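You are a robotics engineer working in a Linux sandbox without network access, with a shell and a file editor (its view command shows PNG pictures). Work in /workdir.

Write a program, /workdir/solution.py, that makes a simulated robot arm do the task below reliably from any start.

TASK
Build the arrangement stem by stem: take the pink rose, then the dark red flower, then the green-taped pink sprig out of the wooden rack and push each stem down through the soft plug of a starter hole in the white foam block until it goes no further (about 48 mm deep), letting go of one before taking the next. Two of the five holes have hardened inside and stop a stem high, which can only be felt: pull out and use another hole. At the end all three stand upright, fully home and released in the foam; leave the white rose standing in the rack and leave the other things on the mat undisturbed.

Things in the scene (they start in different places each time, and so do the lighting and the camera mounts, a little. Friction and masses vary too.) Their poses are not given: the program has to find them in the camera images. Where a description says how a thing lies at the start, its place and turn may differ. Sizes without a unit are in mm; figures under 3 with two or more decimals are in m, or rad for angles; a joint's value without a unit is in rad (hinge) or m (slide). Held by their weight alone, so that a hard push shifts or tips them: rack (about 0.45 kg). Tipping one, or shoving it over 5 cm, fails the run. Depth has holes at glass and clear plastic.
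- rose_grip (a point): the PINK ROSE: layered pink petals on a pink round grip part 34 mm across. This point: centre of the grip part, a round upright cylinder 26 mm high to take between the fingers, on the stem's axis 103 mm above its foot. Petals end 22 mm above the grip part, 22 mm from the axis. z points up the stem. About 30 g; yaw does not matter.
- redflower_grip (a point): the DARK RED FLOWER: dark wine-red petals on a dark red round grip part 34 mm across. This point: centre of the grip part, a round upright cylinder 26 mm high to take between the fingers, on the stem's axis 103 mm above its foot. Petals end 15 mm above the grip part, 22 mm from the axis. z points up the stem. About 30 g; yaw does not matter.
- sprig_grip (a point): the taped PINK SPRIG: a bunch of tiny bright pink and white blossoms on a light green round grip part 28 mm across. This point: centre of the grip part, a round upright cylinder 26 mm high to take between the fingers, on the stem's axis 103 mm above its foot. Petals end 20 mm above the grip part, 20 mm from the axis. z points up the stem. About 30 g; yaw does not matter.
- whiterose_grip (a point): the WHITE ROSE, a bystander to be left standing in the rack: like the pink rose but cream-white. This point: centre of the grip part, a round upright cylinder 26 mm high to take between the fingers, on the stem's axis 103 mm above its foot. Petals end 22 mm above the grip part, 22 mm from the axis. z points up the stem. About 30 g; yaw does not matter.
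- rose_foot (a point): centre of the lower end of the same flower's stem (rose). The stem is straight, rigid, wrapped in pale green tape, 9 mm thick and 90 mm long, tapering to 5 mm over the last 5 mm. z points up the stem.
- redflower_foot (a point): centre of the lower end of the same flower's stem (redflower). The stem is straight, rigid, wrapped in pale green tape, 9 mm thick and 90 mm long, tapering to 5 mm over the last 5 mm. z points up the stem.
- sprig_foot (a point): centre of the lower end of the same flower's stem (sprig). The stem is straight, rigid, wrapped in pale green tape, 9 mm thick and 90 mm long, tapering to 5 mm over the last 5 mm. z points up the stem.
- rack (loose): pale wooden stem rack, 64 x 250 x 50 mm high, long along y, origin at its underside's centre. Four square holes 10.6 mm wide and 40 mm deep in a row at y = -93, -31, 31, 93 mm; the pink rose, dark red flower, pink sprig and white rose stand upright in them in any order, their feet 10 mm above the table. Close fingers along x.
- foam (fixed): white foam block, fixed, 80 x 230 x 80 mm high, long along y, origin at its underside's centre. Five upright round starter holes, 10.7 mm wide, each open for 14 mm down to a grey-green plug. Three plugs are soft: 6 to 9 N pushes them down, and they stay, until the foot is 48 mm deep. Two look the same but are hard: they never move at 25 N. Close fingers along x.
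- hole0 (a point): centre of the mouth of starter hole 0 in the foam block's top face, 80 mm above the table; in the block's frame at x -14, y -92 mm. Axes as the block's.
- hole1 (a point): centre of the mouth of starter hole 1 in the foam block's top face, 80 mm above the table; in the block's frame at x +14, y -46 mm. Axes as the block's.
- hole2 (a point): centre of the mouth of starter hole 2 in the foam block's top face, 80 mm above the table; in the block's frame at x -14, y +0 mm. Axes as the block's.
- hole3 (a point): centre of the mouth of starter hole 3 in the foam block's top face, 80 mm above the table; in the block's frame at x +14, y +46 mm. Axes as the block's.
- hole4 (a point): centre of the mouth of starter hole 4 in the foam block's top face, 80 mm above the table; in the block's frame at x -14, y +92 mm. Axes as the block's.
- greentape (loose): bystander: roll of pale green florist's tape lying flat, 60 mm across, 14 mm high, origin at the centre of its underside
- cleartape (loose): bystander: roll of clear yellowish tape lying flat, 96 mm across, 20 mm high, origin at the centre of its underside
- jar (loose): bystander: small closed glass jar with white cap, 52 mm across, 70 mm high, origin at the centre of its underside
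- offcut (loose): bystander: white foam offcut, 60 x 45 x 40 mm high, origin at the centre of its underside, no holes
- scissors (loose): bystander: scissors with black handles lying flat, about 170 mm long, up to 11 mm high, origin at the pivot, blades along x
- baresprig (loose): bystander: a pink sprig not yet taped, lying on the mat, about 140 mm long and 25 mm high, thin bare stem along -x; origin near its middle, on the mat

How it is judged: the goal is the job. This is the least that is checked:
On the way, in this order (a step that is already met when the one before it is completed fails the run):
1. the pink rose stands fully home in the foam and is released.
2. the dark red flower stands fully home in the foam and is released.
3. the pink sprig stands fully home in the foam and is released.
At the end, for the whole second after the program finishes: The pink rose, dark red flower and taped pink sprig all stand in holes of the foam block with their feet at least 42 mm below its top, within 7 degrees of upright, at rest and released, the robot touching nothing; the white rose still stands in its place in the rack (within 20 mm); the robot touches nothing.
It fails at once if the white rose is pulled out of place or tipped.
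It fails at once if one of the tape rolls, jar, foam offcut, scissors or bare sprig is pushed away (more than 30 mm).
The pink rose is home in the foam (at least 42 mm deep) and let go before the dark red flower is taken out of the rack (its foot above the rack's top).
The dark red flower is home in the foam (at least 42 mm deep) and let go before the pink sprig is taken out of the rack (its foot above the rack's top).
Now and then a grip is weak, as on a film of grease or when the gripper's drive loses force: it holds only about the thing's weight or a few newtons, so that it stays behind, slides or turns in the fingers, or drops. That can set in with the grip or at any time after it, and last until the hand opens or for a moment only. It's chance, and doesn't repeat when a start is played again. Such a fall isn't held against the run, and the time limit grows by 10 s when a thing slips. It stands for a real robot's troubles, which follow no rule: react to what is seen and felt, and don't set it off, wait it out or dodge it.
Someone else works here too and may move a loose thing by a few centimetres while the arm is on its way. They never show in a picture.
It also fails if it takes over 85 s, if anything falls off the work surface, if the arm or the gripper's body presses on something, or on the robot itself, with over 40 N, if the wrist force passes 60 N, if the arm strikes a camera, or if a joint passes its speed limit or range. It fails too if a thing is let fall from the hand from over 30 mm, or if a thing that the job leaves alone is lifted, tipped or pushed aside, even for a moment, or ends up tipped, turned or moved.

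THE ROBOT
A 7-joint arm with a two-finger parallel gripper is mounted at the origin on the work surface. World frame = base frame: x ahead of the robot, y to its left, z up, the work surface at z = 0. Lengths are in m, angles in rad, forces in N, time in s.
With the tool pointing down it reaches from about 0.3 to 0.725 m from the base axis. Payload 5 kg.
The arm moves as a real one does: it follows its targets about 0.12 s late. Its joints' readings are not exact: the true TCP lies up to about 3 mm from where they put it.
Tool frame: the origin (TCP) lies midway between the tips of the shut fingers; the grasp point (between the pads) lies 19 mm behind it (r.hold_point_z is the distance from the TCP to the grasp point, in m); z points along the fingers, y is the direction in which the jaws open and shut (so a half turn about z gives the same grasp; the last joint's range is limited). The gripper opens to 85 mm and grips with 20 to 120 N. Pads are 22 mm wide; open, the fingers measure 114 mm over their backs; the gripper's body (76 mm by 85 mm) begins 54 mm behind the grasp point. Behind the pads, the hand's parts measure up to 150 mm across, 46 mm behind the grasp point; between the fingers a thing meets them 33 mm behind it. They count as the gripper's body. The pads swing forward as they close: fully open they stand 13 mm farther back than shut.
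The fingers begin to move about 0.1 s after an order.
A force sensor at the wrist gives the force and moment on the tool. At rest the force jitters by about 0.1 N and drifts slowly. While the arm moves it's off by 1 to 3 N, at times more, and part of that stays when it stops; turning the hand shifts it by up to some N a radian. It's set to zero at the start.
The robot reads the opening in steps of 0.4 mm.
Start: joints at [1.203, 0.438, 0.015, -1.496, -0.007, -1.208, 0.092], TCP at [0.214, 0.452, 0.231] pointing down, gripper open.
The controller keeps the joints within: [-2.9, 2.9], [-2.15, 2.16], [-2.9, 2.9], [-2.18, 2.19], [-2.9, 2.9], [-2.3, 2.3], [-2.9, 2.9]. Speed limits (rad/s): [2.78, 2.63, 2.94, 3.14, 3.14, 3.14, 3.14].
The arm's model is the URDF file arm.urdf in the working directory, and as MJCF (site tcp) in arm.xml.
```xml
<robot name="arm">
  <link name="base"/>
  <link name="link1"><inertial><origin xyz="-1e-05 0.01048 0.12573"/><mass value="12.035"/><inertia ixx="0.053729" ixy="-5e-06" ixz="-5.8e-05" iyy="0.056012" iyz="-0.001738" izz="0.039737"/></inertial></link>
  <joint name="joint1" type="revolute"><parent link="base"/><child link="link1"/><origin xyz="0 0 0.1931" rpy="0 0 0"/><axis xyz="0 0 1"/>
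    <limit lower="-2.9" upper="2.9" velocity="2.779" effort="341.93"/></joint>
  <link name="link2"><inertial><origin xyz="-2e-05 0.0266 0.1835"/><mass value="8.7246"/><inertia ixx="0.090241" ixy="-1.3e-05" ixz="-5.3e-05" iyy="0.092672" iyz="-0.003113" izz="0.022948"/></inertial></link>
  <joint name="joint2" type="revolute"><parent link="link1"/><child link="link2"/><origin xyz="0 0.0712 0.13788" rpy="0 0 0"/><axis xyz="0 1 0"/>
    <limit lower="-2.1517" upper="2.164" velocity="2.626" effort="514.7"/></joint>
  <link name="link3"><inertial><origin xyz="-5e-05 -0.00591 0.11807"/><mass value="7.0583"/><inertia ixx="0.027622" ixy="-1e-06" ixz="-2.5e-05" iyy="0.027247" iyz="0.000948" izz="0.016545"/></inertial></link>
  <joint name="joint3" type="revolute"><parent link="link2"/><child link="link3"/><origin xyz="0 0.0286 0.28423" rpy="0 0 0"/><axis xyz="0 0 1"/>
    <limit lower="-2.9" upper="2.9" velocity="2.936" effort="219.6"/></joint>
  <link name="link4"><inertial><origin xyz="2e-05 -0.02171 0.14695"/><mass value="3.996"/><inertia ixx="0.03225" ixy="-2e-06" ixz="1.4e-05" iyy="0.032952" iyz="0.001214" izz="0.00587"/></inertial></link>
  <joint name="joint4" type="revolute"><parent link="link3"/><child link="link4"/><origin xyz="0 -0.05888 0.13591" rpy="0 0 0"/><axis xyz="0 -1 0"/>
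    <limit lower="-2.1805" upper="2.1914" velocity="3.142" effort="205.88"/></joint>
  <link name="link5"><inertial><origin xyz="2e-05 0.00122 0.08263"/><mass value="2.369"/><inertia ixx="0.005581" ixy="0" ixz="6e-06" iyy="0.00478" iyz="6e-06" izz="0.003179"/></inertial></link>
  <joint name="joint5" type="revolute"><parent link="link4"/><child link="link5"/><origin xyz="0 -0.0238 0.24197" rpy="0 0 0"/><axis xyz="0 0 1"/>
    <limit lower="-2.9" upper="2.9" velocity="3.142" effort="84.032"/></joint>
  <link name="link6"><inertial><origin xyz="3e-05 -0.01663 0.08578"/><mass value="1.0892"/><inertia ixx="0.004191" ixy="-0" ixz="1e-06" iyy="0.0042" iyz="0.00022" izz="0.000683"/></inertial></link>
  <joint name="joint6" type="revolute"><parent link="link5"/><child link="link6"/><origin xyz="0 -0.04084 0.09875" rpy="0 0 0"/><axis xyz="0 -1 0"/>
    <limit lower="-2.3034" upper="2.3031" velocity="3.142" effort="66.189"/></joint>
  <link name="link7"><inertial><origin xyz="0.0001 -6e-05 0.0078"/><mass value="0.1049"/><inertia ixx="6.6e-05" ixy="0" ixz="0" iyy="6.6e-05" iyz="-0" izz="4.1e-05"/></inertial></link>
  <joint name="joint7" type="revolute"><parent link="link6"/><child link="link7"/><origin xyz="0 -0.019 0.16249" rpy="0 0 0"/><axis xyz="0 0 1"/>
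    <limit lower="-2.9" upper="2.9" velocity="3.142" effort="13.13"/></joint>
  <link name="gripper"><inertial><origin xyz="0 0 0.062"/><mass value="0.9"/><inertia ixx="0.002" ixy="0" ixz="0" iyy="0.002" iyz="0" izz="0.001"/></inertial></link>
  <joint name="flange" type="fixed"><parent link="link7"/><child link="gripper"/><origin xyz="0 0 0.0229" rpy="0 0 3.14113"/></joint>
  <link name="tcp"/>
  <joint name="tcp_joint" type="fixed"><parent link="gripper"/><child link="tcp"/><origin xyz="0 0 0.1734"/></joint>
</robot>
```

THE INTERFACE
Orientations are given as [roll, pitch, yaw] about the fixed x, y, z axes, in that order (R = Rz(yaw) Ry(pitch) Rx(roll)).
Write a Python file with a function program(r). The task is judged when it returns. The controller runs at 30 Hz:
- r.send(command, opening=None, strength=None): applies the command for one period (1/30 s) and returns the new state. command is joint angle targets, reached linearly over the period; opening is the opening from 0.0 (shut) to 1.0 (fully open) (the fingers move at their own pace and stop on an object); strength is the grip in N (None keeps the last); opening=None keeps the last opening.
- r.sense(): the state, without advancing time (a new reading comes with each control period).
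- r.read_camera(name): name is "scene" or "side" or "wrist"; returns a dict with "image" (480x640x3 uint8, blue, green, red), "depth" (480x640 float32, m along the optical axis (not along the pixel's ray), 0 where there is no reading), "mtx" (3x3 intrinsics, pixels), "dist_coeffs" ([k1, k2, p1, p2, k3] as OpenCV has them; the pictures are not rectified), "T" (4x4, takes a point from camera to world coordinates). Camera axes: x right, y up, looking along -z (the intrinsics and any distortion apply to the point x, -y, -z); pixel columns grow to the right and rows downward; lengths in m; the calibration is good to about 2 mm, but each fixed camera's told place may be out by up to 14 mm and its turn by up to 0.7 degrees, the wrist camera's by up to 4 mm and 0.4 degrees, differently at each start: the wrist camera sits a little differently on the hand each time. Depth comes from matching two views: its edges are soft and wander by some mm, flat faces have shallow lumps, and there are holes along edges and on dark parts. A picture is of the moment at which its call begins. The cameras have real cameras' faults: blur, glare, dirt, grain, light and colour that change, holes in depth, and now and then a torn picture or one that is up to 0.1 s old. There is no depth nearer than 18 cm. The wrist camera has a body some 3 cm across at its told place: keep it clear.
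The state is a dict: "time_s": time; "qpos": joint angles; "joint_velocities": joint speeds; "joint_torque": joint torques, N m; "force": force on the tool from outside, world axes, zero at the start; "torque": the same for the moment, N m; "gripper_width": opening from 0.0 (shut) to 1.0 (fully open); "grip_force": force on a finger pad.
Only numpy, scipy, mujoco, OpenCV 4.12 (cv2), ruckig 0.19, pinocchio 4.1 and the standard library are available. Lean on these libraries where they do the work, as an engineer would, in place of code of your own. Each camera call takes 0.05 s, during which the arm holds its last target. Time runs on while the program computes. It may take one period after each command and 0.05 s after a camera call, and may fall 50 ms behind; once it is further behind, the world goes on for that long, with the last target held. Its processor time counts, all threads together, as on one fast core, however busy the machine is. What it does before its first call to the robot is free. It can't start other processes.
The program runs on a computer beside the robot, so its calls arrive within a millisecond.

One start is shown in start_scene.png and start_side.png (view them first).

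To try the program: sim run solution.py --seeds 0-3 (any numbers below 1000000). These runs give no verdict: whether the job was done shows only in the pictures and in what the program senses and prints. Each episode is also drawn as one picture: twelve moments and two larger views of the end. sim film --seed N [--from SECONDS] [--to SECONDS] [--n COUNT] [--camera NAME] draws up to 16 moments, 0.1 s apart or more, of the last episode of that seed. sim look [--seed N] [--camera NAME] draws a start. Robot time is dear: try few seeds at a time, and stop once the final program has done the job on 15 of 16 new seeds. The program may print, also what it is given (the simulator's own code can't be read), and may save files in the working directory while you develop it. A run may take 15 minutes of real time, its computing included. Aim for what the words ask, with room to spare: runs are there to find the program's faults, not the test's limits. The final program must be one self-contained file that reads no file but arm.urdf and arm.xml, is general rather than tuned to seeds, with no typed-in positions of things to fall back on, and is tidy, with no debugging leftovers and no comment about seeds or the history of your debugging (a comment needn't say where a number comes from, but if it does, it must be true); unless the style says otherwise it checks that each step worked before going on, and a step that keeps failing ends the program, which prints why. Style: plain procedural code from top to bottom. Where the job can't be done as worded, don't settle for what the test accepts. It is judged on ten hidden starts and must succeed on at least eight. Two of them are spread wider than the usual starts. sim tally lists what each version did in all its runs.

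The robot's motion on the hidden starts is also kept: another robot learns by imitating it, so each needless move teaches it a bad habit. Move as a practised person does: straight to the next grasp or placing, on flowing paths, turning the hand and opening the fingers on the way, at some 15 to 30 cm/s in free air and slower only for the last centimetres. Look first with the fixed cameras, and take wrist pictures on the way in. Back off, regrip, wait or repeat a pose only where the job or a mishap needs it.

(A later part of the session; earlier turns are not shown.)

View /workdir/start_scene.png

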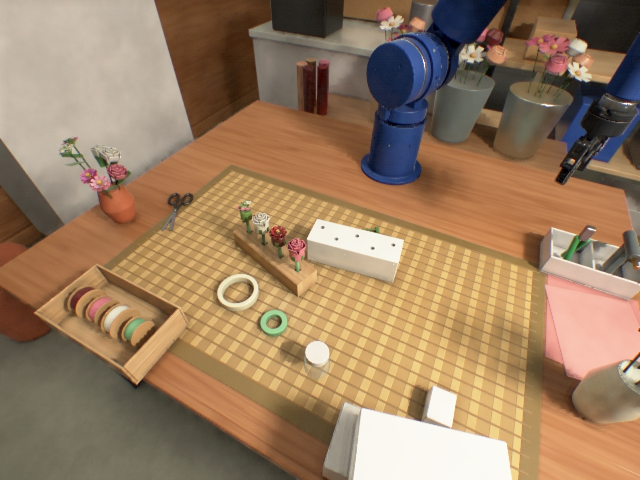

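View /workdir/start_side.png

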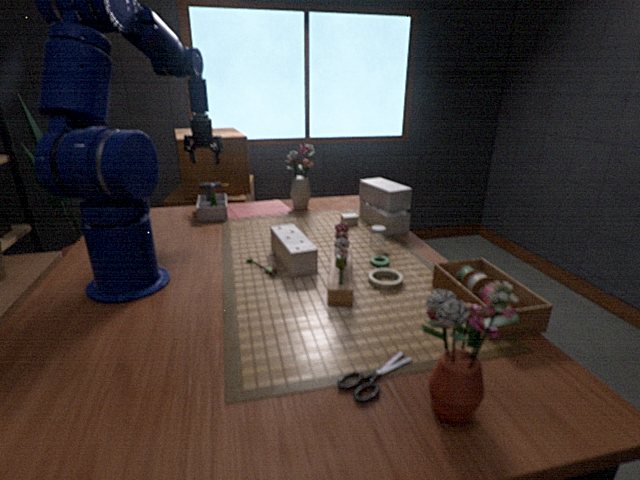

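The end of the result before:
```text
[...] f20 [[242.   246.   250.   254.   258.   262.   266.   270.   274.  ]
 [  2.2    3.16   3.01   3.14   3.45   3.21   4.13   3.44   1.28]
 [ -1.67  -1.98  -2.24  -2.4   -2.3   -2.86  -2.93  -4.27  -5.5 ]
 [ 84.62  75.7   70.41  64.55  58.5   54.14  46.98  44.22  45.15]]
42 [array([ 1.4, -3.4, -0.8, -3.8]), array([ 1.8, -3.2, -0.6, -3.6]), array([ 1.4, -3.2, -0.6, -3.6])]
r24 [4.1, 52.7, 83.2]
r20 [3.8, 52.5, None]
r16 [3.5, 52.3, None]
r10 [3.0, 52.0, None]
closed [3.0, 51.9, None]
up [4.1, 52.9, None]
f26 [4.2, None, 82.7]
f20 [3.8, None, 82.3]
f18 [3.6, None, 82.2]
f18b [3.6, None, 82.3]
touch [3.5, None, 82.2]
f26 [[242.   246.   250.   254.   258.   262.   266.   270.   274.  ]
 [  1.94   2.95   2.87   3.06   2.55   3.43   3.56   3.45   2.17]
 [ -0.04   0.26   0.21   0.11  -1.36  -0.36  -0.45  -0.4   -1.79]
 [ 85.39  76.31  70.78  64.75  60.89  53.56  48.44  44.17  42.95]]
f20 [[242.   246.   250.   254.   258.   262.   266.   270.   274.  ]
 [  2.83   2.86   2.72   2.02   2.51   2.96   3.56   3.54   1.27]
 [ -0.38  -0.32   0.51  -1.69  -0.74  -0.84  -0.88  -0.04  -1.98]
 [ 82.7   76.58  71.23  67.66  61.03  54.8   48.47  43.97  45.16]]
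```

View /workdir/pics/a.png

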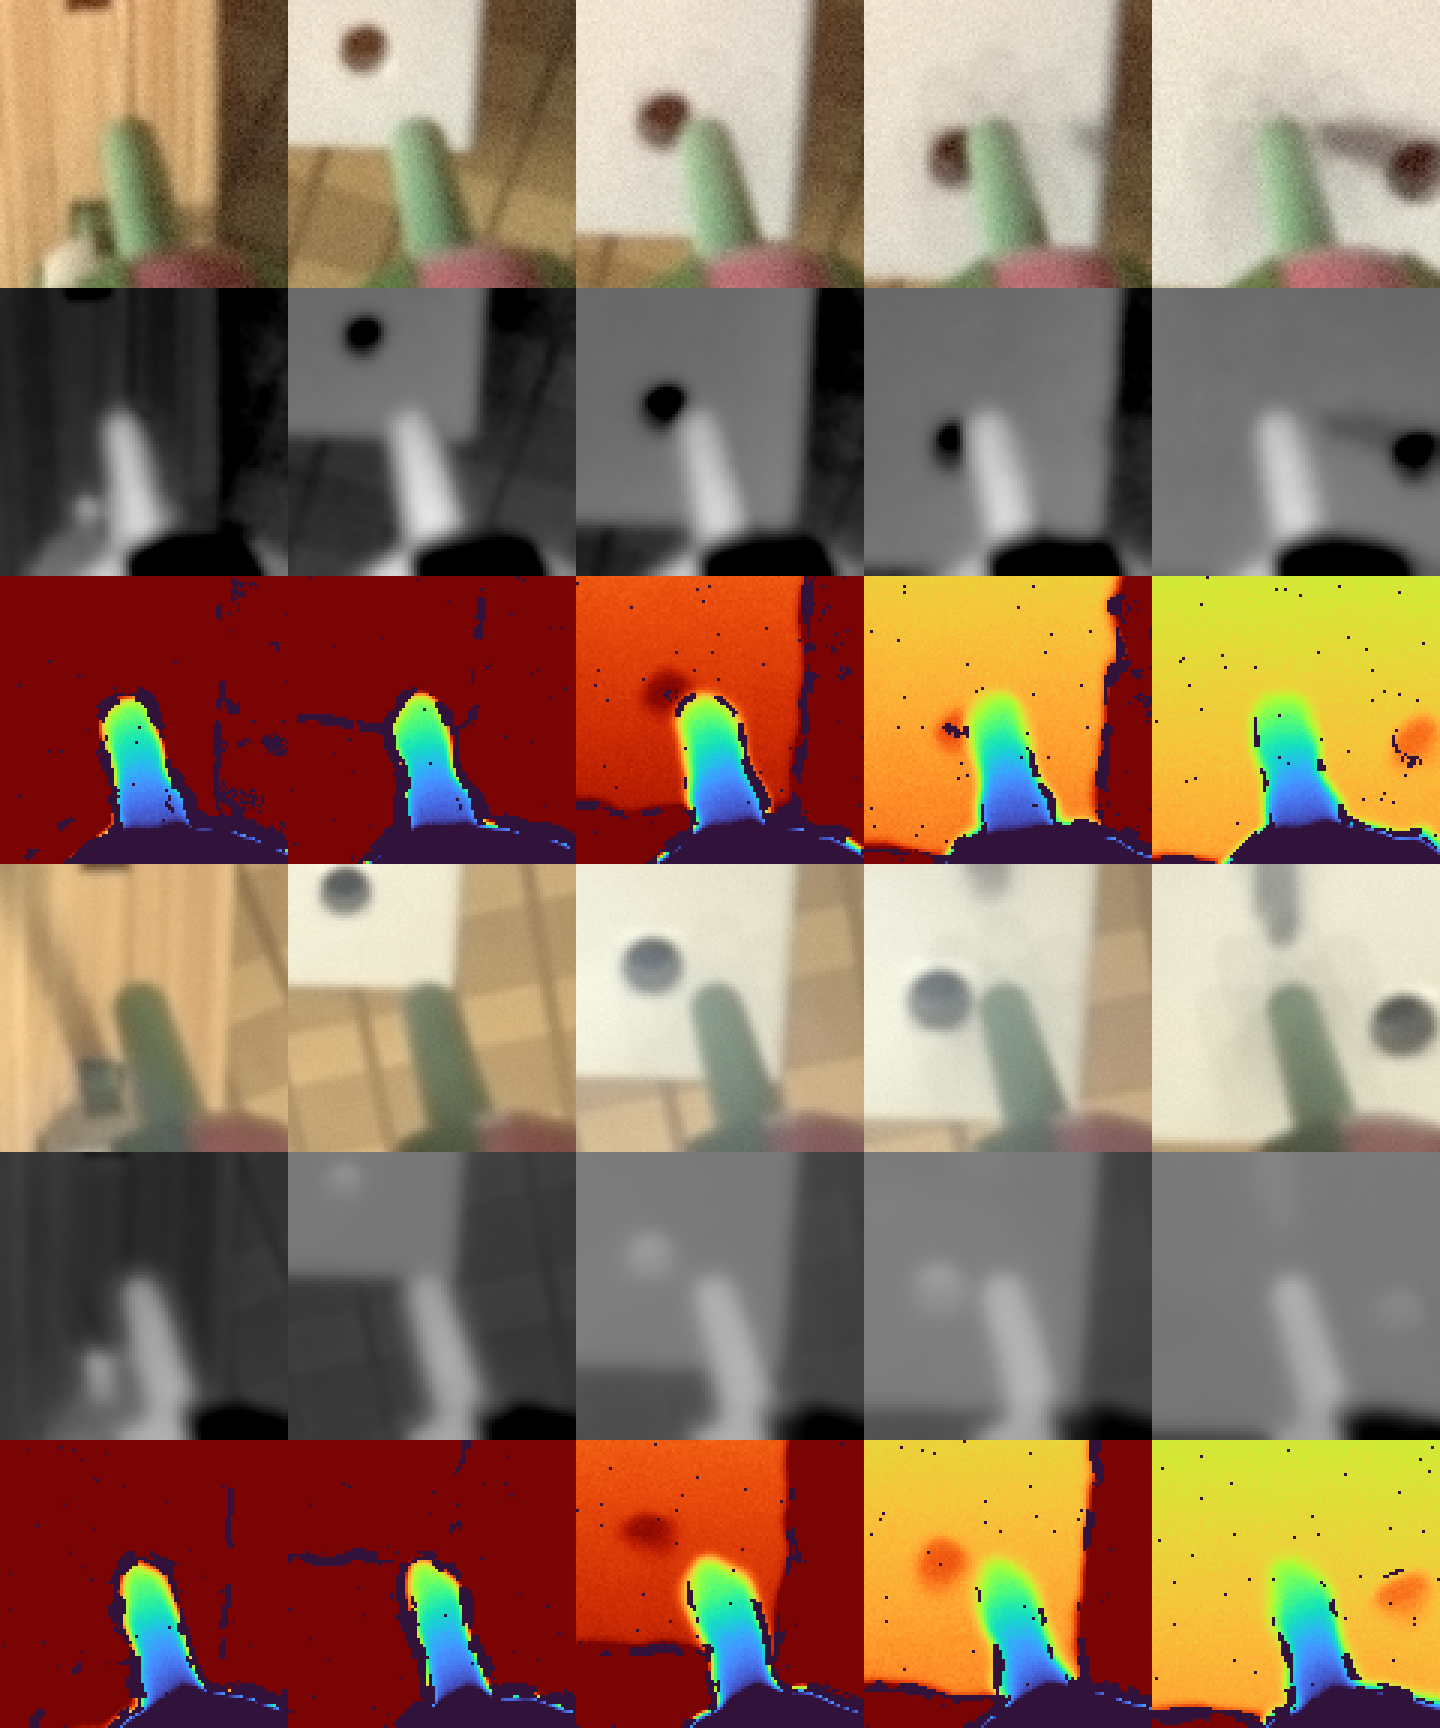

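```bash
cd /workdir; cat > solution.py <<'E'
"""Move three flowers from the wooden rack into the soft holes of the foam block.

The scene camera finds the rack, the foam and the order of the flowers. The wrist
camera corrects each approach on the way in. The wrist force tells a soft plug from
a hard one.

A hand pose is [x, y, z, yaw, pitch] of the TCP, pitch being a turn about the jaw
axis. The pose of the rack or the foam is [x, y, yaw]. Units are m, rad, N and s.
"""
from types import SimpleNamespace

import cv2
import mujoco
import numpy as np
from ruckig import InputParameter, Ruckig, Synchronization, Trajectory
from scipy.ndimage import gaussian_filter1d, map_coordinates
from scipy.optimize import linear_sum_assignment
from scipy.spatial.distance import cdist
from scipy.spatial.transform import Rotation

# The things.
FLOWERS = ["pink rose", "dark red flower", "pink sprig", "white rose"]
FLOWER_LENGTH = [0.138, 0.131, 0.136, 0.138]   # foot to top of petals
GRIP_WIDTH = [0.034, 0.034, 0.028, 0.034]
STEM = 0.103                                   # foot to centre of the grip part
RACK_HALF, RACK_TOP, RACK_FLOOR = np.array([0.032, 0.125]), 0.050, 0.010
SLOTS = np.array([[0, -0.093], [0, -0.031], [0, 0.031], [0, 0.093]])
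FOAM_HALF, FOAM_TOP = np.array([0.040, 0.115]), 0.080
HOLES = np.array([[-0.014, -0.092], [0.014, -0.046], [-0.014, 0], [0.014, 0.046], [-0.014, 0.092]])
HOLE_RADIUS, PLUG_DEPTH, HOME_DEPTH = 0.00535, 0.014, 0.048
# Each flower's tint (see tint()) relative to the rack's wood.
TINTS = np.array([[0.30, 0.38, -0.15], [0.42, 0.15, -0.40], [-0.25, -0.05, -0.08], [-0.20, 0.25, 0.05]])

# The hand.
DT, CAMERA_TIME = 1 / 30, 0.05
STROKE, STRENGTH = 0.085, 60
PAD_TIP = np.array([0.0085, 0.0428, -0.013])   # outline of an open pad's rounded tip, tool frame
GRIP_POINT = np.array([0, 0, -0.012])          # where the grip part's centre is held, tool frame
OPENING = 0.8
SPEED = 0.28
PUSH_FORCE = 15                                # above a soft plug's 9 N, below a hard one's 25 N

MODEL = mujoco.MjModel.from_xml_path("arm.xml")
DATA = mujoco.MjData(MODEL)
cv2.setNumThreads(1)


# ---------------------------------------------------------------- geometry

def turn(yaw):
    return np.array([[np.cos(yaw), -np.sin(yaw)], [np.sin(yaw), np.cos(yaw)]])


def to_world(pose, xy):
    return xy @ turn(pose[2]).T + pose[:2]


def to_local(pose, xy):
    return (xy - pose[:2]) @ turn(pose[2])


def outside_box(xy, half):
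    return np.max(np.abs(xy) - half, axis=-1)


def beyond(value, band):
    """The part of value that exceeds +-band."""
    return value - np.clip(value, -band, band)


def hand_rotation(yaw, pitch):
    return Rotation.from_euler("xyz", [np.pi, pitch, yaw]).as_matrix()


def hand_yaw(block):
    """Jaws across the block, wrist camera towards the block's -y end."""
    return block[2] - np.pi / 2


def hand_pose(tool_point, world_point, yaw, pitch):
    """The pose that puts a point of the tool frame at a point of the world."""
    return np.r_[world_point - hand_rotation(yaw, pitch) @ tool_point, yaw, pitch]


def forward(q):
    DATA.qpos[:] = q
    mujoco.mj_kinematics(MODEL, DATA)
    return DATA.site_xpos[0].copy(), DATA.site_xmat[0].reshape(3, 3).copy()


def inverse(q, pose):
    """Joint angles near q for a nearby pose, keeping the elbow up."""
    goal = hand_rotation(*pose[3:])
    weight = np.array([1, 1, 0.02, 1, 1, 1, 1])
    jac = np.zeros((6, 7))
    for _ in range(3):
        position, rotation = forward(q)
        mujoco.mj_comPos(MODEL, DATA)
        mujoco.mj_jacSite(MODEL, DATA, jac[:3], jac[3:], 0)
        error = np.r_[pose[:3] - position, Rotation.from_matrix(goal @ rotation.T).as_rotvec()]
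        q = q + weight * (jac.T @ np.linalg.solve(jac * weight @ jac.T + 1e-4 * np.eye(6), error))
        q = np.clip(q, MODEL.jnt_range[:, 0] + 0.03, MODEL.jnt_range[:, 1] - 0.03)
    return q


# ---------------------------------------------------------------- motion

def start_arm(r):
    """The arm's state. step() steers the commanded pose towards goal, which may change at any time."""
    state = r.sense()
    tcp, rotation = forward(state["qpos"])
    pose = np.r_[tcp, np.arctan2(rotation[1, 0], rotation[0, 0]), 0]
    plan = InputParameter(5)
    plan.max_acceleration = [0.9, 0.9, 1.0, 4, 3]
    plan.max_jerk = [8, 8, 10, 30, 25]
    plan.per_dof_synchronization = [Synchronization.No if i == 2 else Synchronization.Phase for i in range(5)]
    return SimpleNamespace(r=r, state=state, tcp=tcp, rotation=rotation, q=state["qpos"], pose=pose,
                           goal=pose.copy(), climb=SPEED, opening=1.0, planner=Ruckig(5), plan=plan,
                           camera_shift=np.zeros(3))


def step(arm, span=DT):
    """Advance the motion by span seconds and command it for one period."""
    way = np.abs(arm.goal[:2] - arm.pose[:2]) + 1e-3
    arm.plan.max_velocity = [*np.maximum(SPEED * way / np.linalg.norm(way), 0.05), arm.climb, 1.5, 0.8]
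    arm.plan.current_position, arm.plan.target_position = arm.pose, arm.goal
    path = Trajectory(5)
    arm.planner.calculate(arm.plan, path)
    pose, velocity, acceleration = np.round(path.at_time(span), 9)
    arm.pose, arm.plan.current_velocity, arm.plan.current_acceleration = pose, velocity, acceleration
    arm.q = inverse(arm.q, arm.pose)
    arm.state = arm.r.send(arm.q, arm.opening, STRENGTH)
    arm.tcp, arm.rotation = forward(arm.state["qpos"])


def run(arm, seconds):
    for _ in range(round(seconds / DT)):
        step(arm)


def way_left(arm):
    """How far the commanded pose still has to go, height aside; a radian counts as 10 cm."""
    return np.linalg.norm((arm.goal - arm.pose) * [1, 1, 0, 0.1, 0.1])


def rise(arm, height, until):
    """Start straight up towards height, and return in mid-motion on passing until."""
    arm.goal[2], arm.climb = height, SPEED
    while arm.pose[2] < until - 1e-6:
        step(arm)


def width(arm):
    return arm.state["gripper_width"] * STROKE


def grip_is_firm(arm):
    return arm.state["grip_force"] > STRENGTH / 3


def holds(arm, flower):
    return abs(width(arm) - GRIP_WIDTH[flower]) < 0.007


def close_hand(arm, flower):
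    """Close the fingers; true if they hold the flower's grip part firmly."""
    arm.opening = 0.0
    for tick in range(30):
        step(arm)
        if tick > 3 and arm.state["grip_force"] > 0.8 * STRENGTH:
            break
    return grip_is_firm(arm) and holds(arm, flower)


def open_hand(arm, flower, opening=OPENING):
    """Open the fingers, returning as soon as they are clear of the grip part."""
    arm.opening = opening
    for _ in range(45):
        step(arm)
        if width(arm) > GRIP_WIDTH[flower] + 0.004:
            return
    raise RuntimeError("the hand does not open")


# ---------------------------------------------------------------- cameras

def rays(shot, pixels):
    """World directions through pixels, of unit length along the optical axis."""
    pixels = np.asarray(pixels, float).reshape(-1, 1, 2)
    if len(pixels) == 0:
        return np.zeros((0, 3))
    x, y = cv2.undistortPoints(pixels, shot["mtx"], shot["dist_coeffs"]).reshape(-1, 2).T
    return np.c_[x, -y, -np.ones_like(x)] @ shot["T"][:3, :3].T


def project(shot, points):
    local = (np.reshape(points, (-1, 3)) - shot["T"][:3, 3]) @ shot["T"][:3, :3] * [1, -1, -1]
    return cv2.projectPoints(local, np.zeros(3), np.zeros(3), shot["mtx"], shot["dist_coeffs"])[0].reshape(-1, 2)


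def cloud(shot, stride):
    """World points and colours of every stride-th pixel that has depth."""
    v, u = np.array(np.nonzero(shot["depth"][::stride, ::stride] > 0)) * stride
    return shot["T"][:3, 3] + rays(shot, np.c_[u, v]) * shot["depth"][v, u, None], shot["image"][v, u]


def tint(colours):
    """Redness, blueness and (down-weighted) brightness as logarithms, so that lighting only adds an offset."""
    blue, green, red = np.log(colours.mean(axis=0) + 1)
    return np.array([red - green, blue - green, 0.35 * green])


def scene_shot(arm):
    """A scene picture whose camera pose is corrected so that the table lies at z = 0."""
    shot = arm.r.read_camera("scene")
    points, _ = cloud(shot, 4)
    points = points[(np.hypot(points[:, 0], points[:, 1]) < 0.85) & (np.abs(points[:, 2]) < 0.035)]
    terms = np.c_[points[:, :2] - shot["T"][:2, 3], np.ones(len(points))]
    plane = np.array([0, 0, np.median(points[:, 2])])
    for band in (0.012, 0.006, 0.004):
        flat = np.abs(terms @ plane - points[:, 2]) < band
        plane = np.linalg.lstsq(terms[flat], points[flat, 2], rcond=None)[0]
    shot["T"] = np.array(shot["T"])
    shot["T"][:3, :3] = Rotation.from_rotvec([-plane[1], plane[0], 0]).as_matrix() @ shot["T"][:3, :3]
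    shot["T"][2, 3] -= plane[2]
    return shot


def wrist_shot(arm):
    """A wrist picture taken in passing: the target is set ahead so that the arm keeps moving."""
    step(arm, DT + CAMERA_TIME / 2)
    shot = arm.r.read_camera("wrist")
    shot["T"] = np.array(shot["T"])
    shot["T"][:3, 3] += arm.rotation @ arm.camera_shift
    shot["tcp"], shot["rotation"] = arm.tcp, arm.rotation
    return shot


def camera_shift(shot):
    """How far the wrist camera sits from where the shot puts it, by the outline of the open pads."""
    warmth = shot["image"] @ np.array([-0.6, 0, 1])     # low on the grey fingers, high on the table
    across = np.linspace(-0.007, 0.007, 71)
    eye = (shot["T"][:3, 3] - shot["tcp"]) @ shot["rotation"]
    x, y, z = np.eye(3)
    rows, errors = [], []
    for side in (-1, 1):
        inner_edge = np.linspace(-0.006, 0.003, 15)[:, None] * x + PAD_TIP * [0, side, 1]
        end_edge = np.linspace(0.0025, 0.005, 15)[:, None] * side * y + PAD_TIP * [1, side, 1]
        seen = np.zeros(3)
        for edge, normal in ((inner_edge, -side * y), (end_edge, x)):
            grid = edge + seen + across[:, None, None] * normal
            pixels = project(shot, grid @ shot["rotation"].T + shot["tcp"])
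            profile = map_coordinates(warmth, pixels.T[::-1], order=1).reshape(len(across), -1).mean(axis=1)
            offset = across[gaussian_filter1d(profile, 2.5, order=1).argmax()]
            seen = seen + offset * normal
            ray = edge.mean(axis=0) + seen - eye
            rows.append(normal - z * (ray @ normal) / ray[2])
            errors.append(-offset)
    shift = np.linalg.lstsq(rows, errors, rcond=None)[0]
    fits = np.abs(rows @ shift - errors).max() < 0.0007 and np.abs(shift).max() < 0.0065
    return shift if fits else None


def calibrate_wrist(arm):
    shifts = [shift for _ in range(3) if (shift := camera_shift(wrist_shot(arm))) is not None]
    if shifts:
        arm.camera_shift = np.median(shifts, axis=0)
    else:
        print("The pads are not clearly seen: using the wrist camera's place as told.")


# ---------------------------------------------------------------- finding things

def match_outline(layers):
    """Score and pose at which outlines best cover their points; layers are (xy, signed distance function)."""
    cell, corner = 0.005, np.array([0, -0.8])
    maps = [(np.histogram2d(*xy.T, bins=(160, 320), range=((0, 0.8), (-0.8, 0.8)))[0] > 0).astype(np.float32)
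            for xy, _ in layers]
    window = np.stack(np.mgrid[-32:33, -32:33], axis=-1) * cell
    best = (-np.inf, None)
    for yaw in np.radians(np.arange(-90, 90, 5)):
        score = 0
        for occupied, (_, outline) in zip(maps, layers):
            distance = outline(window @ turn(yaw))
            inside, around = distance < 0, (distance > 0.008) & (distance < 0.025)
            score = score + cv2.filter2D(occupied, -1, inside / inside.sum() - around / around.sum()) / len(maps)
        peak = np.unravel_index(score.argmax(), score.shape)
        if score[peak] > best[0]:
            best = (score[peak], np.r_[corner + (np.array(peak) + 0.5) * cell, yaw])
    return best


def survey(arm):
    """The foam, the rack and the slot of each flower, from the scene camera."""
    for _ in range(5):
        shot = scene_shot(arm)
        points, colours = cloud(shot, 1)
        near = (points[:, 0] > 0.15) & (np.hypot(points[:, 0], points[:, 1]) < 0.82) & (points[:, 2] > 0.03)
        xy, z, colours = points[near, :2], points[near, 2], colours[near]
        wood, heads = np.abs(z - RACK_TOP) < 0.008, np.abs(z - 0.128) < 0.023
        foam_score, foam = match_outline([(xy[np.abs(z - FOAM_TOP) < 0.008], lambda p: outside_box(p, FOAM_HALF))])
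        rack_score, rack = match_outline([
            (xy[wood | heads], lambda p: outside_box(p, RACK_HALF)),
            (xy[heads], lambda p: np.linalg.norm(p[..., None, :] - SLOTS, axis=-1).min(axis=-1) - 0.02)])
        in_slot = heads & (cdist(to_world(rack, SLOTS), xy) < 0.025)
        if min(foam_score, rack_score) < 0.5 or in_slot.sum(axis=1).min() < 20:
            continue
        tints = np.array([tint(colours[mask]) for mask in in_slot])
        mismatch = cdist(TINTS - TINTS.mean(axis=0), tints - tints.mean(axis=0), "sqeuclidean")
        slot_of = linear_sum_assignment(mismatch)[1]

        # The block's outline leaves a half turn open; the dark holes settle it.
        grey = cv2.erode(cv2.cvtColor(shot["image"], cv2.COLOR_BGR2GRAY), np.ones((7, 7)))
        patterns = [HOLES, HOLES * [-1, 1]]
        pixels = [project(shot, np.c_[to_world(foam, holes), np.full(5, FOAM_TOP)]) for holes in patterns]
        holes = patterns[np.argmin([map_coordinates(grey, p.T[::-1], order=1).mean() for p in pixels])]
        # Holes are used from the +y end, so that planted flowers never hide the next from the wrist camera.
        return SimpleNamespace(foam=foam, rack=rack, slot_of=slot_of, holes=holes, free=[4, 3, 2, 1, 0],
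                               planted=[], in_rack=[0, 1, 2, 3])
    raise RuntimeError("the scene camera does not show the foam block and the rack with four flowers")


def levelled_cloud(shot):
    """A wrist picture's points with the table put at z = 0, which also corrects a late picture's height."""
    points, colours = cloud(shot, 3)
    table = points[np.abs(points[:, 2]) < 0.03, 2]
    if len(table):
        points[:, 2] -= np.median(table)
    return points, colours


def flower_heads(points, colours, around, low, high):
    """Centre, height and tint of each flower-sized blob between two heights within 15 cm of a place."""
    cell, size = 0.002, 150
    corner = around - cell * size / 2
    index = np.floor((points[:, :2] - corner) / cell).astype(int)
    keep = (points[:, 2] > low) & (points[:, 2] < high) & np.all((index >= 0) & (index < size), axis=1)
    index, z, colours = tuple(index[keep].T), points[keep, 2], colours[keep]
    grid = np.zeros((size, size), np.uint8)
    grid[index] = 1
    for operation in (cv2.MORPH_CLOSE, cv2.MORPH_OPEN):
        grid = cv2.morphologyEx(grid, operation, np.ones((3, 3)))
    count, labels, stats, centres = cv2.connectedComponentsWithStats(grid)
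    heads = []
    for label in range(1, count):
        if 0.011 < np.sqrt(stats[label, cv2.CC_STAT_AREA] / np.pi) * cell < 0.029:
            own = labels[index] == label
            heads.append(SimpleNamespace(xy=corner + (centres[label, ::-1] + 0.5) * cell,
                                         top=np.percentile(z[own], 97), tint=tint(colours[own])))
    return heads


def see_rack(shot, world, flower):
    """The rack's pose from a wrist picture, slid along its length so that the flower's slot is under its head."""
    points, colours = levelled_cloud(shot)
    slot = SLOTS[world.slot_of[flower]]
    expected = to_world(world.rack, slot)
    wood = ((np.abs(points[:, 2] - RACK_TOP) < 0.006)
            & (outside_box(to_local(world.rack, points[:, :2]), RACK_HALF) < 0.06)
            & (outside_box(to_local(world.foam, points[:, :2]), FOAM_HALF) > 0.025))
    heads = flower_heads(points, colours, expected, 0.118, 0.16)
    if wood.sum() < 300 or not heads:
        return None
    wanted = TINTS[flower] + tint(colours[wood])
    cost = [np.linalg.norm(h.tint - wanted) / 0.15 + np.linalg.norm(h.xy - expected) / 0.04 for h in heads]
    head = heads[np.argmin(cost)]
    xy = points[wood, :2] - head.xy

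    # The rack's direction is that of the 64 mm strip under the head which holds the most wood.
    yaws = world.rack[2] + np.radians(np.arange(-30, 30.1, 1))
    sideways = xy @ np.array([np.cos(yaws), np.sin(yaws)])
    coarse = np.argmax(np.sum(np.abs(sideways) < RACK_HALF[0], axis=0))
    left, right = np.percentile(sideways[np.abs(sideways[:, coarse]) < RACK_HALF[0] + 0.01], [1, 99], axis=0)
    best = np.argmin(right - left)
    middle = (left[best] + right[best]) / 2
    if abs(right[best] - left[best] - 2 * RACK_HALF[0]) > 0.008 or abs(middle) > 0.008:
        return None
    return np.r_[head.xy + turn(yaws[best]) @ ([middle, 0] - slot), yaws[best]]


def see_foam(shot, world):
    """The foam's pose from the open holes in a wrist picture, exact at the next hole to use."""
    points, _ = cloud(shot, 5)
    top = (outside_box(to_local(world.foam, points[:, :2]), FOAM_HALF) < 0) & (np.abs(points[:, 2] - FOAM_TOP) < 0.02)
    if top.sum() < 100:
        return None
    cell, half = 0.0005, FOAM_HALF + 0.02
    corners = half * [[-1, -1], [1, -1], [1, 1], [-1, 1]]
    pixels = project(shot, np.c_[to_world(world.foam, corners), np.full(4, np.median(points[top, 2]))])
    warp = cv2.getPerspectiveTransform(np.float32(pixels), np.float32((corners + half) / cell))
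    grey = cv2.cvtColor(shot["image"], cv2.COLOR_BGR2GRAY).astype(np.float32)
    plan = cv2.GaussianBlur(cv2.warpPerspective(grey, warp, np.int32(2 * half / cell).tolist()), (0, 0), 1)
    white = cv2.morphologyEx(plan, cv2.MORPH_CLOSE, np.ones((31, 31)))
    spots = []
    for contour in cv2.findContours(np.uint8(plan < 0.75 * white), cv2.RETR_LIST, cv2.CHAIN_APPROX_NONE)[0]:
        centre, radius = cv2.minEnclosingCircle(contour)
        if abs(radius * cell - HOLE_RADIUS) < 0.0012 and cv2.contourArea(contour) > 0.7 * np.pi * radius ** 2:
            spots.append(np.array(centre) * cell - half)
    if not spots:
        return None
    distance = cdist(world.holes, spots)
    found = [h for h in range(5) if h not in world.planted and distance[h].min() < 0.025]
    if not found:
        return None
    model, seen = world.holes[found], np.array(spots)[distance[found].argmin(axis=1)]
    angle = np.angle(np.vdot((model - model.mean(axis=0)) @ [1, 1j], (seen - seen.mean(axis=0)) @ [1, 1j]))
    shifts = seen - model @ turn(angle).T
    if np.ptp(shifts, axis=0).max() > 0.004 or abs(angle) > 0.15:
        return None
    nearest = np.argmin(np.abs(np.array(found) - world.free[0]))
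    return np.r_[to_world(world.foam, shifts[nearest]), world.foam[2] + angle]


def see_foot(shot):
    """The held stem's foot in the tool frame: depth picks out the stem, its green outline fixes the tip."""
    v, u = np.nonzero((shot["depth"] > 0) & (shot["depth"] < 0.262))
    eye = (shot["T"][:3, 3] - shot["tcp"]) @ shot["rotation"] - GRIP_POINT
    points = eye + rays(shot, np.c_[u, v]) @ shot["rotation"] * shot["depth"][v, u, None]
    down = -shot["rotation"][2]
    drop = points @ down
    on_stem = ((np.abs(points[:, 1]) < 0.009) & (drop > 0.05) & (drop < STEM + 0.02)
               & (np.linalg.norm(points - drop[:, None] * down, axis=1) < 0.03))
    mask = np.zeros(shot["depth"].shape, np.uint8)
    mask[v[on_stem], u[on_stem]] = 1
    count, labels, stats, _ = cv2.connectedComponentsWithStats(mask)
    if count < 2 or stats[1:, cv2.CC_STAT_AREA].max() < 120:
        return None
    mask = np.uint8(labels == 1 + stats[1:, cv2.CC_STAT_AREA].argmax())
    points = points[mask[v, u] > 0]
    # The camera sees the near side of the stem, nearly a radius in front of its axis.
    lean = np.median(np.arctan2(points[:, 0], points[:, 2]) - 0.0037 / np.hypot(points[:, 0], points[:, 2]))
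    axis = np.array([np.sin(lean), 0, np.cos(lean)])

    v, u = np.nonzero(cv2.dilate(mask, np.ones((17, 17))))
    colours = cv2.GaussianBlur(shot["image"], (5, 5), 1)[v, u] + 1.0
    green = np.log(colours[:, 1] / colours[:, 2])
    sight = rays(shot, np.c_[u, v]) @ shot["rotation"]
    sight /= np.linalg.norm(sight, axis=1, keepdims=True)
    outward = -np.arccos(sight @ axis)
    lower = outward > np.median(outward[mask[v, u] > 0])
    stem_green = np.percentile(green[lower & (mask[v, u] > 0)], 70)
    ground_green = np.percentile(green[lower & (mask[v, u] == 0)], 70)
    stem = lower & (green > (stem_green + ground_green) / 2)
    if stem_green - ground_green < 0.03 or stem.sum() < 50:
        return None
    # The outline ends some 2.5 mm beyond the foot's centre.
    reach = np.linalg.norm(STEM * axis - eye)
    end = stem & (np.abs(np.percentile(outward[stem], 99) - outward - 0.0023 / reach) < 0.0012 / reach)
    if not end.any():
        return None
    ray = sight[end].mean(axis=0)
    length = np.linalg.lstsq(np.c_[axis, -ray][[0, 2]], eye[[0, 2]], rcond=None)[0][0]
    if abs(length - STEM) > 0.03:
        return None
    length = STEM + beyond(length - STEM, 0.004)
    along = -eye @ ray + np.sqrt(max((eye @ ray) ** 2 - eye @ eye + length ** 2, 0))
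    return GRIP_POINT + eye + along * ray


# ---------------------------------------------------------------- taking a flower

def lower_and_grip(arm, pose, flower):
    """Come down around the flower's head and close on it; false if something is in the way or the grip is bad."""
    arm.goal, arm.climb = pose.copy(), 0.18
    rest = arm.state["force"][2]
    for _ in range(120):
        step(arm)
        if arm.state["force"][2] - rest > 8:
            return False
        if np.linalg.norm(arm.tcp - pose[:3]) < 0.008:
            break
    return close_hand(arm, flower) or (holds(arm, flower) and regrip(arm, flower))


def regrip(arm, flower):
    """Renew a weak grip on a flower that stands in a hole."""
    print(f"Weak grip on the {FLOWERS[flower]}: gripping again.")
    open_hand(arm, flower, (GRIP_WIDTH[flower] + 0.012) / STROKE)
    return close_hand(arm, flower)


def approach_rack(arm, world, flower):
    """Travel to above the flower, correcting by wrist pictures until two agree; returns the grasp pose."""
    def grasp_pose():
        head = np.r_[to_world(world.rack, SLOTS[world.slot_of[flower]]), RACK_FLOOR + STEM]
        return hand_pose(GRIP_POINT, head, hand_yaw(world.rack), 0)

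    arm.goal, arm.climb, arm.opening = grasp_pose(), SPEED, OPENING
    arm.goal[2] = 0.235
    while way_left(arm) > 0.04:
        step(arm)
    arm.goal[2], arm.climb = 0.19, 0.06
    for _ in range(12):
        while way_left(arm) > 0.001:
            step(arm)
        rack = see_rack(wrist_shot(arm), world, flower)
        if rack is not None:
            world.rack = rack
            arm.goal[[0, 1, 3]] = grasp_pose()[[0, 1, 3]]
            if way_left(arm) < 0.004:
                return grasp_pose()
    raise RuntimeError(f"the {FLOWERS[flower]} is not seen in the rack")


def take_from_rack(arm, world, flower):
    """Grip the flower and draw it up; returns, still rising, just before the foot leaves the rack."""
    for _ in range(4):
        pose = approach_rack(arm, world, flower)
        if lower_and_grip(arm, pose, flower):
            arm.goal[2], arm.climb = pose[2] + 0.1, 0.15
            while grip_is_firm(arm) and arm.pose[2] < pose[2] + 0.03:
                step(arm)
            if grip_is_firm(arm) and holds(arm, flower):
                world.in_rack.remove(flower)
                return
            arm.goal[2] = arm.pose[2]
        print(f"The {FLOWERS[flower]} stayed in the rack: taking it again.")
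        open_hand(arm, flower)
        rise(arm, 0.235, 0.2)
    raise RuntimeError(f"the {FLOWERS[flower]} cannot be gripped")


# ---------------------------------------------------------------- planting it

def clear_height(world, start, end):
    """Lowest safe height for a foot carried straight from start to end."""
    path = np.linspace(start, end, 50)
    standing = [(to_world(world.rack, SLOTS[world.slot_of[f]]), RACK_FLOOR) for f in world.in_rack]
    standing += [(to_world(world.foam, world.holes[h]), FOAM_TOP - HOME_DEPTH) for h in world.planted]
    tops = [floor + max(FLOWER_LENGTH) + 0.02 for xy, floor in standing if cdist([xy], path).min() < 0.045]
    return max([FOAM_TOP + 0.06] + tops)


def stem_pose(world, foot, height):
    """The hand pose that holds the stem upright over the next hole, its foot at a given height."""
    lean = np.arctan2(foot[0] - GRIP_POINT[0], foot[2] - GRIP_POINT[2])
    mouth = to_world(world.foam, world.holes[world.free[0]])
    return hand_pose(foot, np.r_[mouth, height], hand_yaw(world.foam), lean if abs(lean) > 0.045 else 0)


def carry(arm, world, flower, foot):
    """Carry the flower in an arc to above the next hole; false if it is lost on the way."""
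    start = arm.tcp + arm.rotation @ foot
    pose = stem_pose(world, foot, clear_height(world, start[:2], to_world(world.foam, world.holes[world.free[0]])))
    rise(arm, pose[2], pose[2] - 0.055)
    arm.goal = pose
    while way_left(arm) > 0.03 and holds(arm, flower):
        step(arm)
    return holds(arm, flower)


def aim(arm, world, flower, foot):
    """Sink towards the hole while lining the foot up with it; returns the foot, or None if the flower is lost."""
    height = FOAM_TOP + 0.04
    arm.goal, arm.climb = stem_pose(world, foot, height), 0.08
    for _ in range(15):
        while way_left(arm) > 0.001:
            step(arm)
        shot = wrist_shot(arm)
        if not holds(arm, flower):
            return None
        foam, seen = see_foam(shot, world), see_foot(shot)
        world.foam = world.foam if foam is None else foam
        foot = foot if seen is None else seen
        arm.goal = stem_pose(world, foot, height)
        if foam is not None and seen is not None and way_left(arm) < 0.002:
            return foot
    raise RuntimeError(f"the stem of the {FLOWERS[flower]} and the hole are not clearly seen")


def push(arm, world, flower, foot):
    """Push the stem down until it goes no further; returns the foot's depth and whether a stop was felt."""
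    arm.goal = stem_pose(world, foot, FOAM_TOP - HOME_DEPTH - 0.008)
    rest = arm.state["force"]
    for _ in range(round(6 / DT)):
        hang = -(arm.rotation @ foot)[2]
        depth, ordered = FOAM_TOP + hang - arm.tcp[2], FOAM_TOP + hang - arm.pose[2]
        if depth < -0.005:
            rest = rest + 0.2 * (arm.state["force"] - rest)
        force = arm.state["force"] - rest
        if force[2] > (PUSH_FORCE if depth > PLUG_DEPTH / 2 else PUSH_FORCE / 2):
            return depth, True
        if depth > HOME_DEPTH + 0.006 or not holds(arm, flower):
            break
        if depth > PLUG_DEPTH and not grip_is_firm(arm):
            bottom, arm.goal[2] = arm.goal[2], arm.tcp[2]
            if not regrip(arm, flower):
                break
            arm.goal[2] = bottom
        if depth > 0:
            arm.goal[:2] += 5e-5 * beyond(force[:2], 2)
        if ordered < -0.008:
            arm.climb = 0.08
        elif PLUG_DEPTH + 0.003 < depth and ordered < HOME_DEPTH - 0.003:
            arm.climb = 0.045
        else:
            arm.climb = 0.02
        step(arm)
    return depth, False


def hop(arm, world, foot):
    """Draw the stem out of a hard hole and move it across to the next one."""
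    pose = stem_pose(world, foot, FOAM_TOP + 0.04)
    rise(arm, pose[2], pose[2] - 0.025)
    arm.goal = pose


def release(arm, world, flower):
    """Let go and rise clear; returns the flower's head as seen on the way up, if it stands over its hole."""
    arm.goal[2] = arm.tcp[2]
    open_hand(arm, flower)
    height = max(0.235, arm.tcp[2] + 0.11)
    rise(arm, height, height - 0.005)
    mouth = to_world(world.foam, world.holes[world.free[0]])
    for _ in range(5):
        for head in flower_heads(*levelled_cloud(wrist_shot(arm)), mouth, 0.14, 0.23):
            if np.linalg.norm(head.xy - mouth) < 0.028:
                return head
    return None


def plant(arm, world, flower):
    take_from_rack(arm, world, flower)
    foot = GRIP_POINT + [0, 0, STEM]
    if not carry(arm, world, flower, foot):
        raise RuntimeError("lost")
    for _ in range(6):
        foot = aim(arm, world, flower, foot)
        if foot is None:
            raise RuntimeError("lost")
        depth, stopped = push(arm, world, flower, foot)
        if stopped and depth > HOME_DEPTH - 0.005:
            release(arm, world, flower)
            world.planted.append(world.free.pop(0))
            return
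        if not stopped:
            raise RuntimeError("slid")
        if depth > PLUG_DEPTH / 2:
            world.free.pop(0)
        hop(arm, world, foot)
    raise RuntimeError("no hole")


def program(r):
    arm = start_arm(r)
    try:
        world = survey(arm)
        calibrate_wrist(arm)
        for flower in range(3):
            plant(arm, world, flower)
        run(arm, 0.2)
    except RuntimeError as reason:
        print(f"Stopping: {reason}.")
E
cat > hook.py <<'E'

import pickle as _pk, time as _tm, traceback as _tb
np.set_printoptions(suppress=True,precision=4,linewidth=200)
_LOG=dict(ticks=[],calls=[],shots=[]);_R=[None];_INJ=[None]
def _fmt(o):
    if isinstance(o,SimpleNamespace): return ' '.join(f'{k}={_fmt(v)}' for k,v in vars(o).items() if k in('foam','rack','slot_of','xy','top','tint'))
    if isinstance(o,tuple): return ' '.join(map(_fmt,o))
    if isinstance(o,float): return '%.4f'%o
    return str(o)
def _wrap(n):
    f=globals()[n]
    def g(*a,**k):
        import copy
        aa=[x if isinstance(x,dict) else copy.deepcopy(x) for x in a] if n.startswith('see_') or n=='camera_shift' else None
        t=_R[0].sense()['time_s'];_LOG['in']=(n,t,a);o=f(*a,**k);t1=_R[0].sense()['time_s']
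        _LOG['calls'].append((n,t,t1,aa,copy.deepcopy(o)))
        if _VERB>1 or (_VERB and not n.startswith('see_') and n not in('camera_shift','carry','lower_and_grip')):print('%5.1f %s %s'%(t1,n,_fmt(o)))
        return o
    globals()[n]=g
for _n in [n for n in list(globals()) if n.startswith('see_') or n in('survey','camera_shift','approach_rack','lower_and_grip','carry','aim','push','release','regrip')]:_wrap(_n)
class _P:
    def __init__(s,r):s.r=r
    def sense(s):return s.r.sense()
    def read_camera(s,n):
        t=s.r.sense()['time_s'];c=s.r.read_camera(n);c['t']=t;c['cam']=n;_LOG['shots'].append(c);return c
    def send(s,q,o=None,f=None):
        st=_INJ[0](s.r,q,o,f) if _INJ[0] else s.r.send(q,o,f)
        _LOG['ticks'].append((np.array(q),o,st));return st
_prog=program
def program(r):
    _R[0]=r
    try:_prog(_P(r))
    except Exception:print(_tb.format_exc())
    finally:
        _LOG.pop('in',None)
        try:_LOG['end']=[r.read_camera(n) for n in('scene','side','wrist')]
        except BaseException:pass
        f='data/r_%d.pkl'%(_tm.time_ns()%10**9);print('LOG',f);_pk.dump(_LOG,open(f,'wb'))
E
cat > go.sh <<'E'
#!/bin/bash
# usage: go.sh seeds verbosity [injection file]
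cd /workdir; (cat solution.py; echo "_VERB=${2:-1}"; cat hook.py $3) > logged.py
sim run logged.py --seeds $1 > out.txt 2>&1
awk '/^seed [0-9]+:/{s=$2; sub(":","",s)} /LOG data/{system("mv " $2 " data/run" s ".pkl")}' out.txt
cat out.txt >> history.txt; grep -v -e 'LOG data' -e 'printed:' out.txt | sed 's/(forces smoothed.*limit)//'
E
chmod +x go.sh; time ./go.sh 3-5 2
```

```text
seed 3: ran (37.19 s, 0.46 s of it while the program computed)
  peaks : {'wrist_N': 44.2, 'joint_speed': 0.28}
      0.5 survey foam=[0.4775 0.1525 0.    ] rack=[ 0.4525 -0.1275 -0.0873] slot_of=[0 2 3 1]
      0.6 camera_shift [-0.0001 -0.0006  0.0015]
      0.7 camera_shift [-0.0001 -0.0006  0.0015]
      0.8 camera_shift [-0.0001 -0.0006  0.0015]
      4.3 see_rack [ 0.4542 -0.1287 -0.1396]
      4.7 see_rack [ 0.4534 -0.1276 -0.1222]
      4.7 approach_rack [ 0.4421 -0.2199  0.101  -1.693   0.    ]
      5.8 lower_and_grip True
      8.3 carry True
      8.8 see_foam [0.4786 0.1552 0.0608]
      8.8 see_foot [0.0018 0.0005 0.0891]
      9.3 see_foam [0.4785 0.1557 0.0619]
      9.3 see_foot [0.0021 0.0006 0.091 ]
      9.3 aim [0.0021 0.0006 0.091 ]
     11.9 push 0.0469 True
     12.9 release xy=[0.4619 0.2471] top=0.1651 tint=[0.5704 0.0654 1.3248]
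     14.9 see_rack [ 0.4531 -0.1275 -0.1396]
     14.9 approach_rack [ 0.4574 -0.0968  0.101  -1.7104  0.    ]
     16.0 lower_and_grip True
     17.8 carry True
     18.5 see_foam [0.4784 0.155  0.0659]
     18.5 see_foot [-0.0002 -0.0002  0.0883]
     18.5 aim [-0.0002 -0.0002  0.0883]
     20.2 push 0.0122 True
     21.2 see_foam [0.4778 0.1547 0.0582]
     21.2 see_foot [-0.0003  0.0001  0.091 ]
     21.2 aim [-0.0003  0.0001  0.091 ]
     24.0 push 0.0493 True
     24.9 release xy=[0.4672 0.1564] top=0.1599 tint=[ 0.6523 -0.1318  1.2185]
     26.4 see_rack [ 0.4511 -0.127  -0.1222]
     26.4 approach_rack [ 0.4625 -0.0347  0.101  -1.693   0.    ]
     27.5 lower_and_grip True
     28.8 carry True
     29.2 see_foam [0.4772 0.1549 0.0687]
     29.2 see_foot [-0.0018 -0.0004  0.0903]
     29.2 aim [-0.0018 -0.0004  0.0903]
     30.9 push 0.0142 True
     31.9 see_foam [0.4768 0.1548 0.0669]
     31.9 see_foot [-0.001  -0.0004  0.091 ]
     31.9 aim [-0.001  -0.0004  0.091 ]
     34.7 push 0.0491 True
     35.5 release xy=[0.4669 0.0612] top=0.1634 tint=[ 0.1384 -0.1608  1.4747]
seed 4: ran (38.23 s, 0.32 s of it while the program computed)
  peaks : {'wrist_N': 42.0, 'joint_speed': 0.4}
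      0.4 survey foam=[ 0.5575  0.1725 -0.2618] rack=[ 0.5575 -0.3025  0.    ] slot_of=[0 3 1 2]
      0.5 camera_shift [-0.0007 -0.0005 -0.0031]
      0.5 camera_shift [-0.0007 -0.0005 -0.0031]
      0.6 camera_shift [-0.0007 -0.0005 -0.0031]
      4.9 see_rack [ 0.5588 -0.3027  0.0175]
      4.9 approach_rack [ 0.5604 -0.3957  0.101  -1.5533  0.    ]
      6.0 lower_and_grip True
      9.2 carry True
      9.7 see_foam [ 0.5562  0.1733 -0.2363]
      9.7 see_foot [-0.      0.      0.0906]
     10.0 see_foam [ 0.5562  0.1734 -0.2369]
     10.0 see_foot [ 0.0002 -0.0002  0.0896]
     10.0 aim [ 0.0002 -0.0002  0.0896]
     11.7 push 0.0135 True
     12.6 see_foam [ 0.5559  0.1731 -0.2308]
     12.6 see_foot [ 0.0001 -0.0001  0.0904]
     12.6 aim [ 0.0001 -0.0001  0.0904]
     15.3 push 0.0484 True
     16.2 release xy=[0.5805 0.2153] top=0.1665 tint=[ 0.4924 -0.0226  1.5481]
     18.6 see_rack [ 0.5608 -0.3033  0.0175]
     18.6 approach_rack [ 0.5591 -0.2104  0.101  -1.5533  0.    ]
     19.6 lower_and_grip True
     21.7 carry True
     22.1 see_foam [ 0.5553  0.1739 -0.2352]
     22.1 see_foot [-0.0007 -0.0003  0.091 ]
     22.1 aim [-0.0007 -0.0003  0.091 ]
     25.1 push 0.0494 True
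     25.9 release xy=[0.5408 0.178 ] top=0.1609 tint=[ 0.5568 -0.2004  1.4633]
     28.6 see_rack [ 0.5581 -0.3005  0.0175]
     28.6 approach_rack [ 0.5586 -0.3315  0.101  -1.5533  0.    ]
     29.7 lower_and_grip True
     32.1 carry True
     32.6 see_foam [ 0.5549  0.1732 -0.2411]
     32.6 see_foot [ 0.0025 -0.0002  0.0884]
     32.9 see_foam [ 0.555   0.1734 -0.2372]
     32.9 see_foot [ 0.003  -0.0006  0.0876]
     32.9 aim [ 0.003  -0.0006  0.0876]
     35.6 push 0.0456 True
     36.6 release xy=[0.5568 0.1281] top=0.1639 tint=[ 0.1401 -0.1974  1.6899]
seed 5: ran (38.04 s, 0.46 s of it while the program computed)
  peaks : {'wrist_N': 42.77, 'joint_speed': 0.41}
      0.5 survey foam=[ 0.5725  0.2975 -0.0873] rack=[ 0.6325 -0.0725  0.5236] slot_of=[2 0 3 1]
      0.6 camera_shift [-0.0027 -0.0017 -0.0019]
      0.7 camera_shift [-0.0025 -0.0017 -0.0022]
      0.8 camera_shift [-0.0025 -0.0017 -0.0022]
      3.4 see_rack [ 0.6239 -0.064   0.5236]
      4.1 see_rack [ 0.6243 -0.064   0.5411]
      4.1 approach_rack [ 0.6083 -0.0375  0.101  -1.0297  0.    ]
      5.2 lower_and_grip True
      7.5 carry True
      8.2 see_foam [ 0.5716  0.3007 -0.1182]
      8.2 see_foot [ 0.0023 -0.001   0.0909]
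      8.6 see_foam [ 0.5717  0.301  -0.122 ]
      8.6 see_foot [ 0.0024 -0.0008  0.0904]
      8.6 aim [ 0.0024 -0.0008  0.0904]
     10.3 push 0.0147 True
     11.3 see_foam [ 0.5717  0.3004 -0.1158]
     11.3 see_foot [ 0.002  -0.0005  0.0895]
     11.3 aim [ 0.002  -0.0005  0.0895]
     13.0 push 0.0140 True
     13.9 see_foam [ 0.5711  0.3011 -0.1218]
     13.9 see_foot [ 0.0027 -0.001   0.087 ]
     13.9 aim [ 0.0027 -0.001   0.087 ]
     16.6 push 0.0457 True
     17.5 release xy=[0.5561 0.3049] top=0.1672 tint=[0.6785 0.0639 1.1016]
     20.2 see_rack [ 0.6223 -0.0655  0.5411]
     20.2 approach_rack [ 0.6702 -0.1452  0.101  -1.0297  0.    ]
     21.3 lower_and_grip True
     23.6 carry True
     24.3 see_foam [ 0.5711  0.3012 -0.1233]
     24.3 see_foot [0.0007 0.0002 0.0885]
     24.3 aim [0.0007 0.0002 0.0885]
     27.0 push 0.0466 True
     28.0 release xy=[0.5821 0.257 ] top=0.1611 tint=[ 0.8101 -0.1966  1.0238]
     29.4 see_rack [ 0.6215 -0.0635  0.5236]
     29.4 approach_rack [ 0.575   0.017   0.101  -1.0472  0.    ]
     30.6 lower_and_grip True
     32.0 carry True
     32.5 see_foam [ 0.5706  0.3014 -0.1233]
     32.5 see_foot [-0.0022 -0.0015  0.0905]
     32.7 see_foam [ 0.5709  0.3012 -0.1233]
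     32.7 see_foot [-0.0018 -0.0016  0.0909]
     32.7 aim [-0.0018 -0.0016  0.0909]
     35.5 push 0.0486 True
     36.4 release xy=[0.5466 0.2118] top=0.1654 tint=[ 0.1476 -0.1946  1.37  ]
seed 3 drawn, picture: /workdir/pics/film_14_3.png
seed 4 drawn, picture: /workdir/pics/film_14_4.png
seed 5 drawn, picture: /workdir/pics/film_14_5.png
3 run

real	1m13.645s
user	0m0.044s
sys	0m0.023s
```

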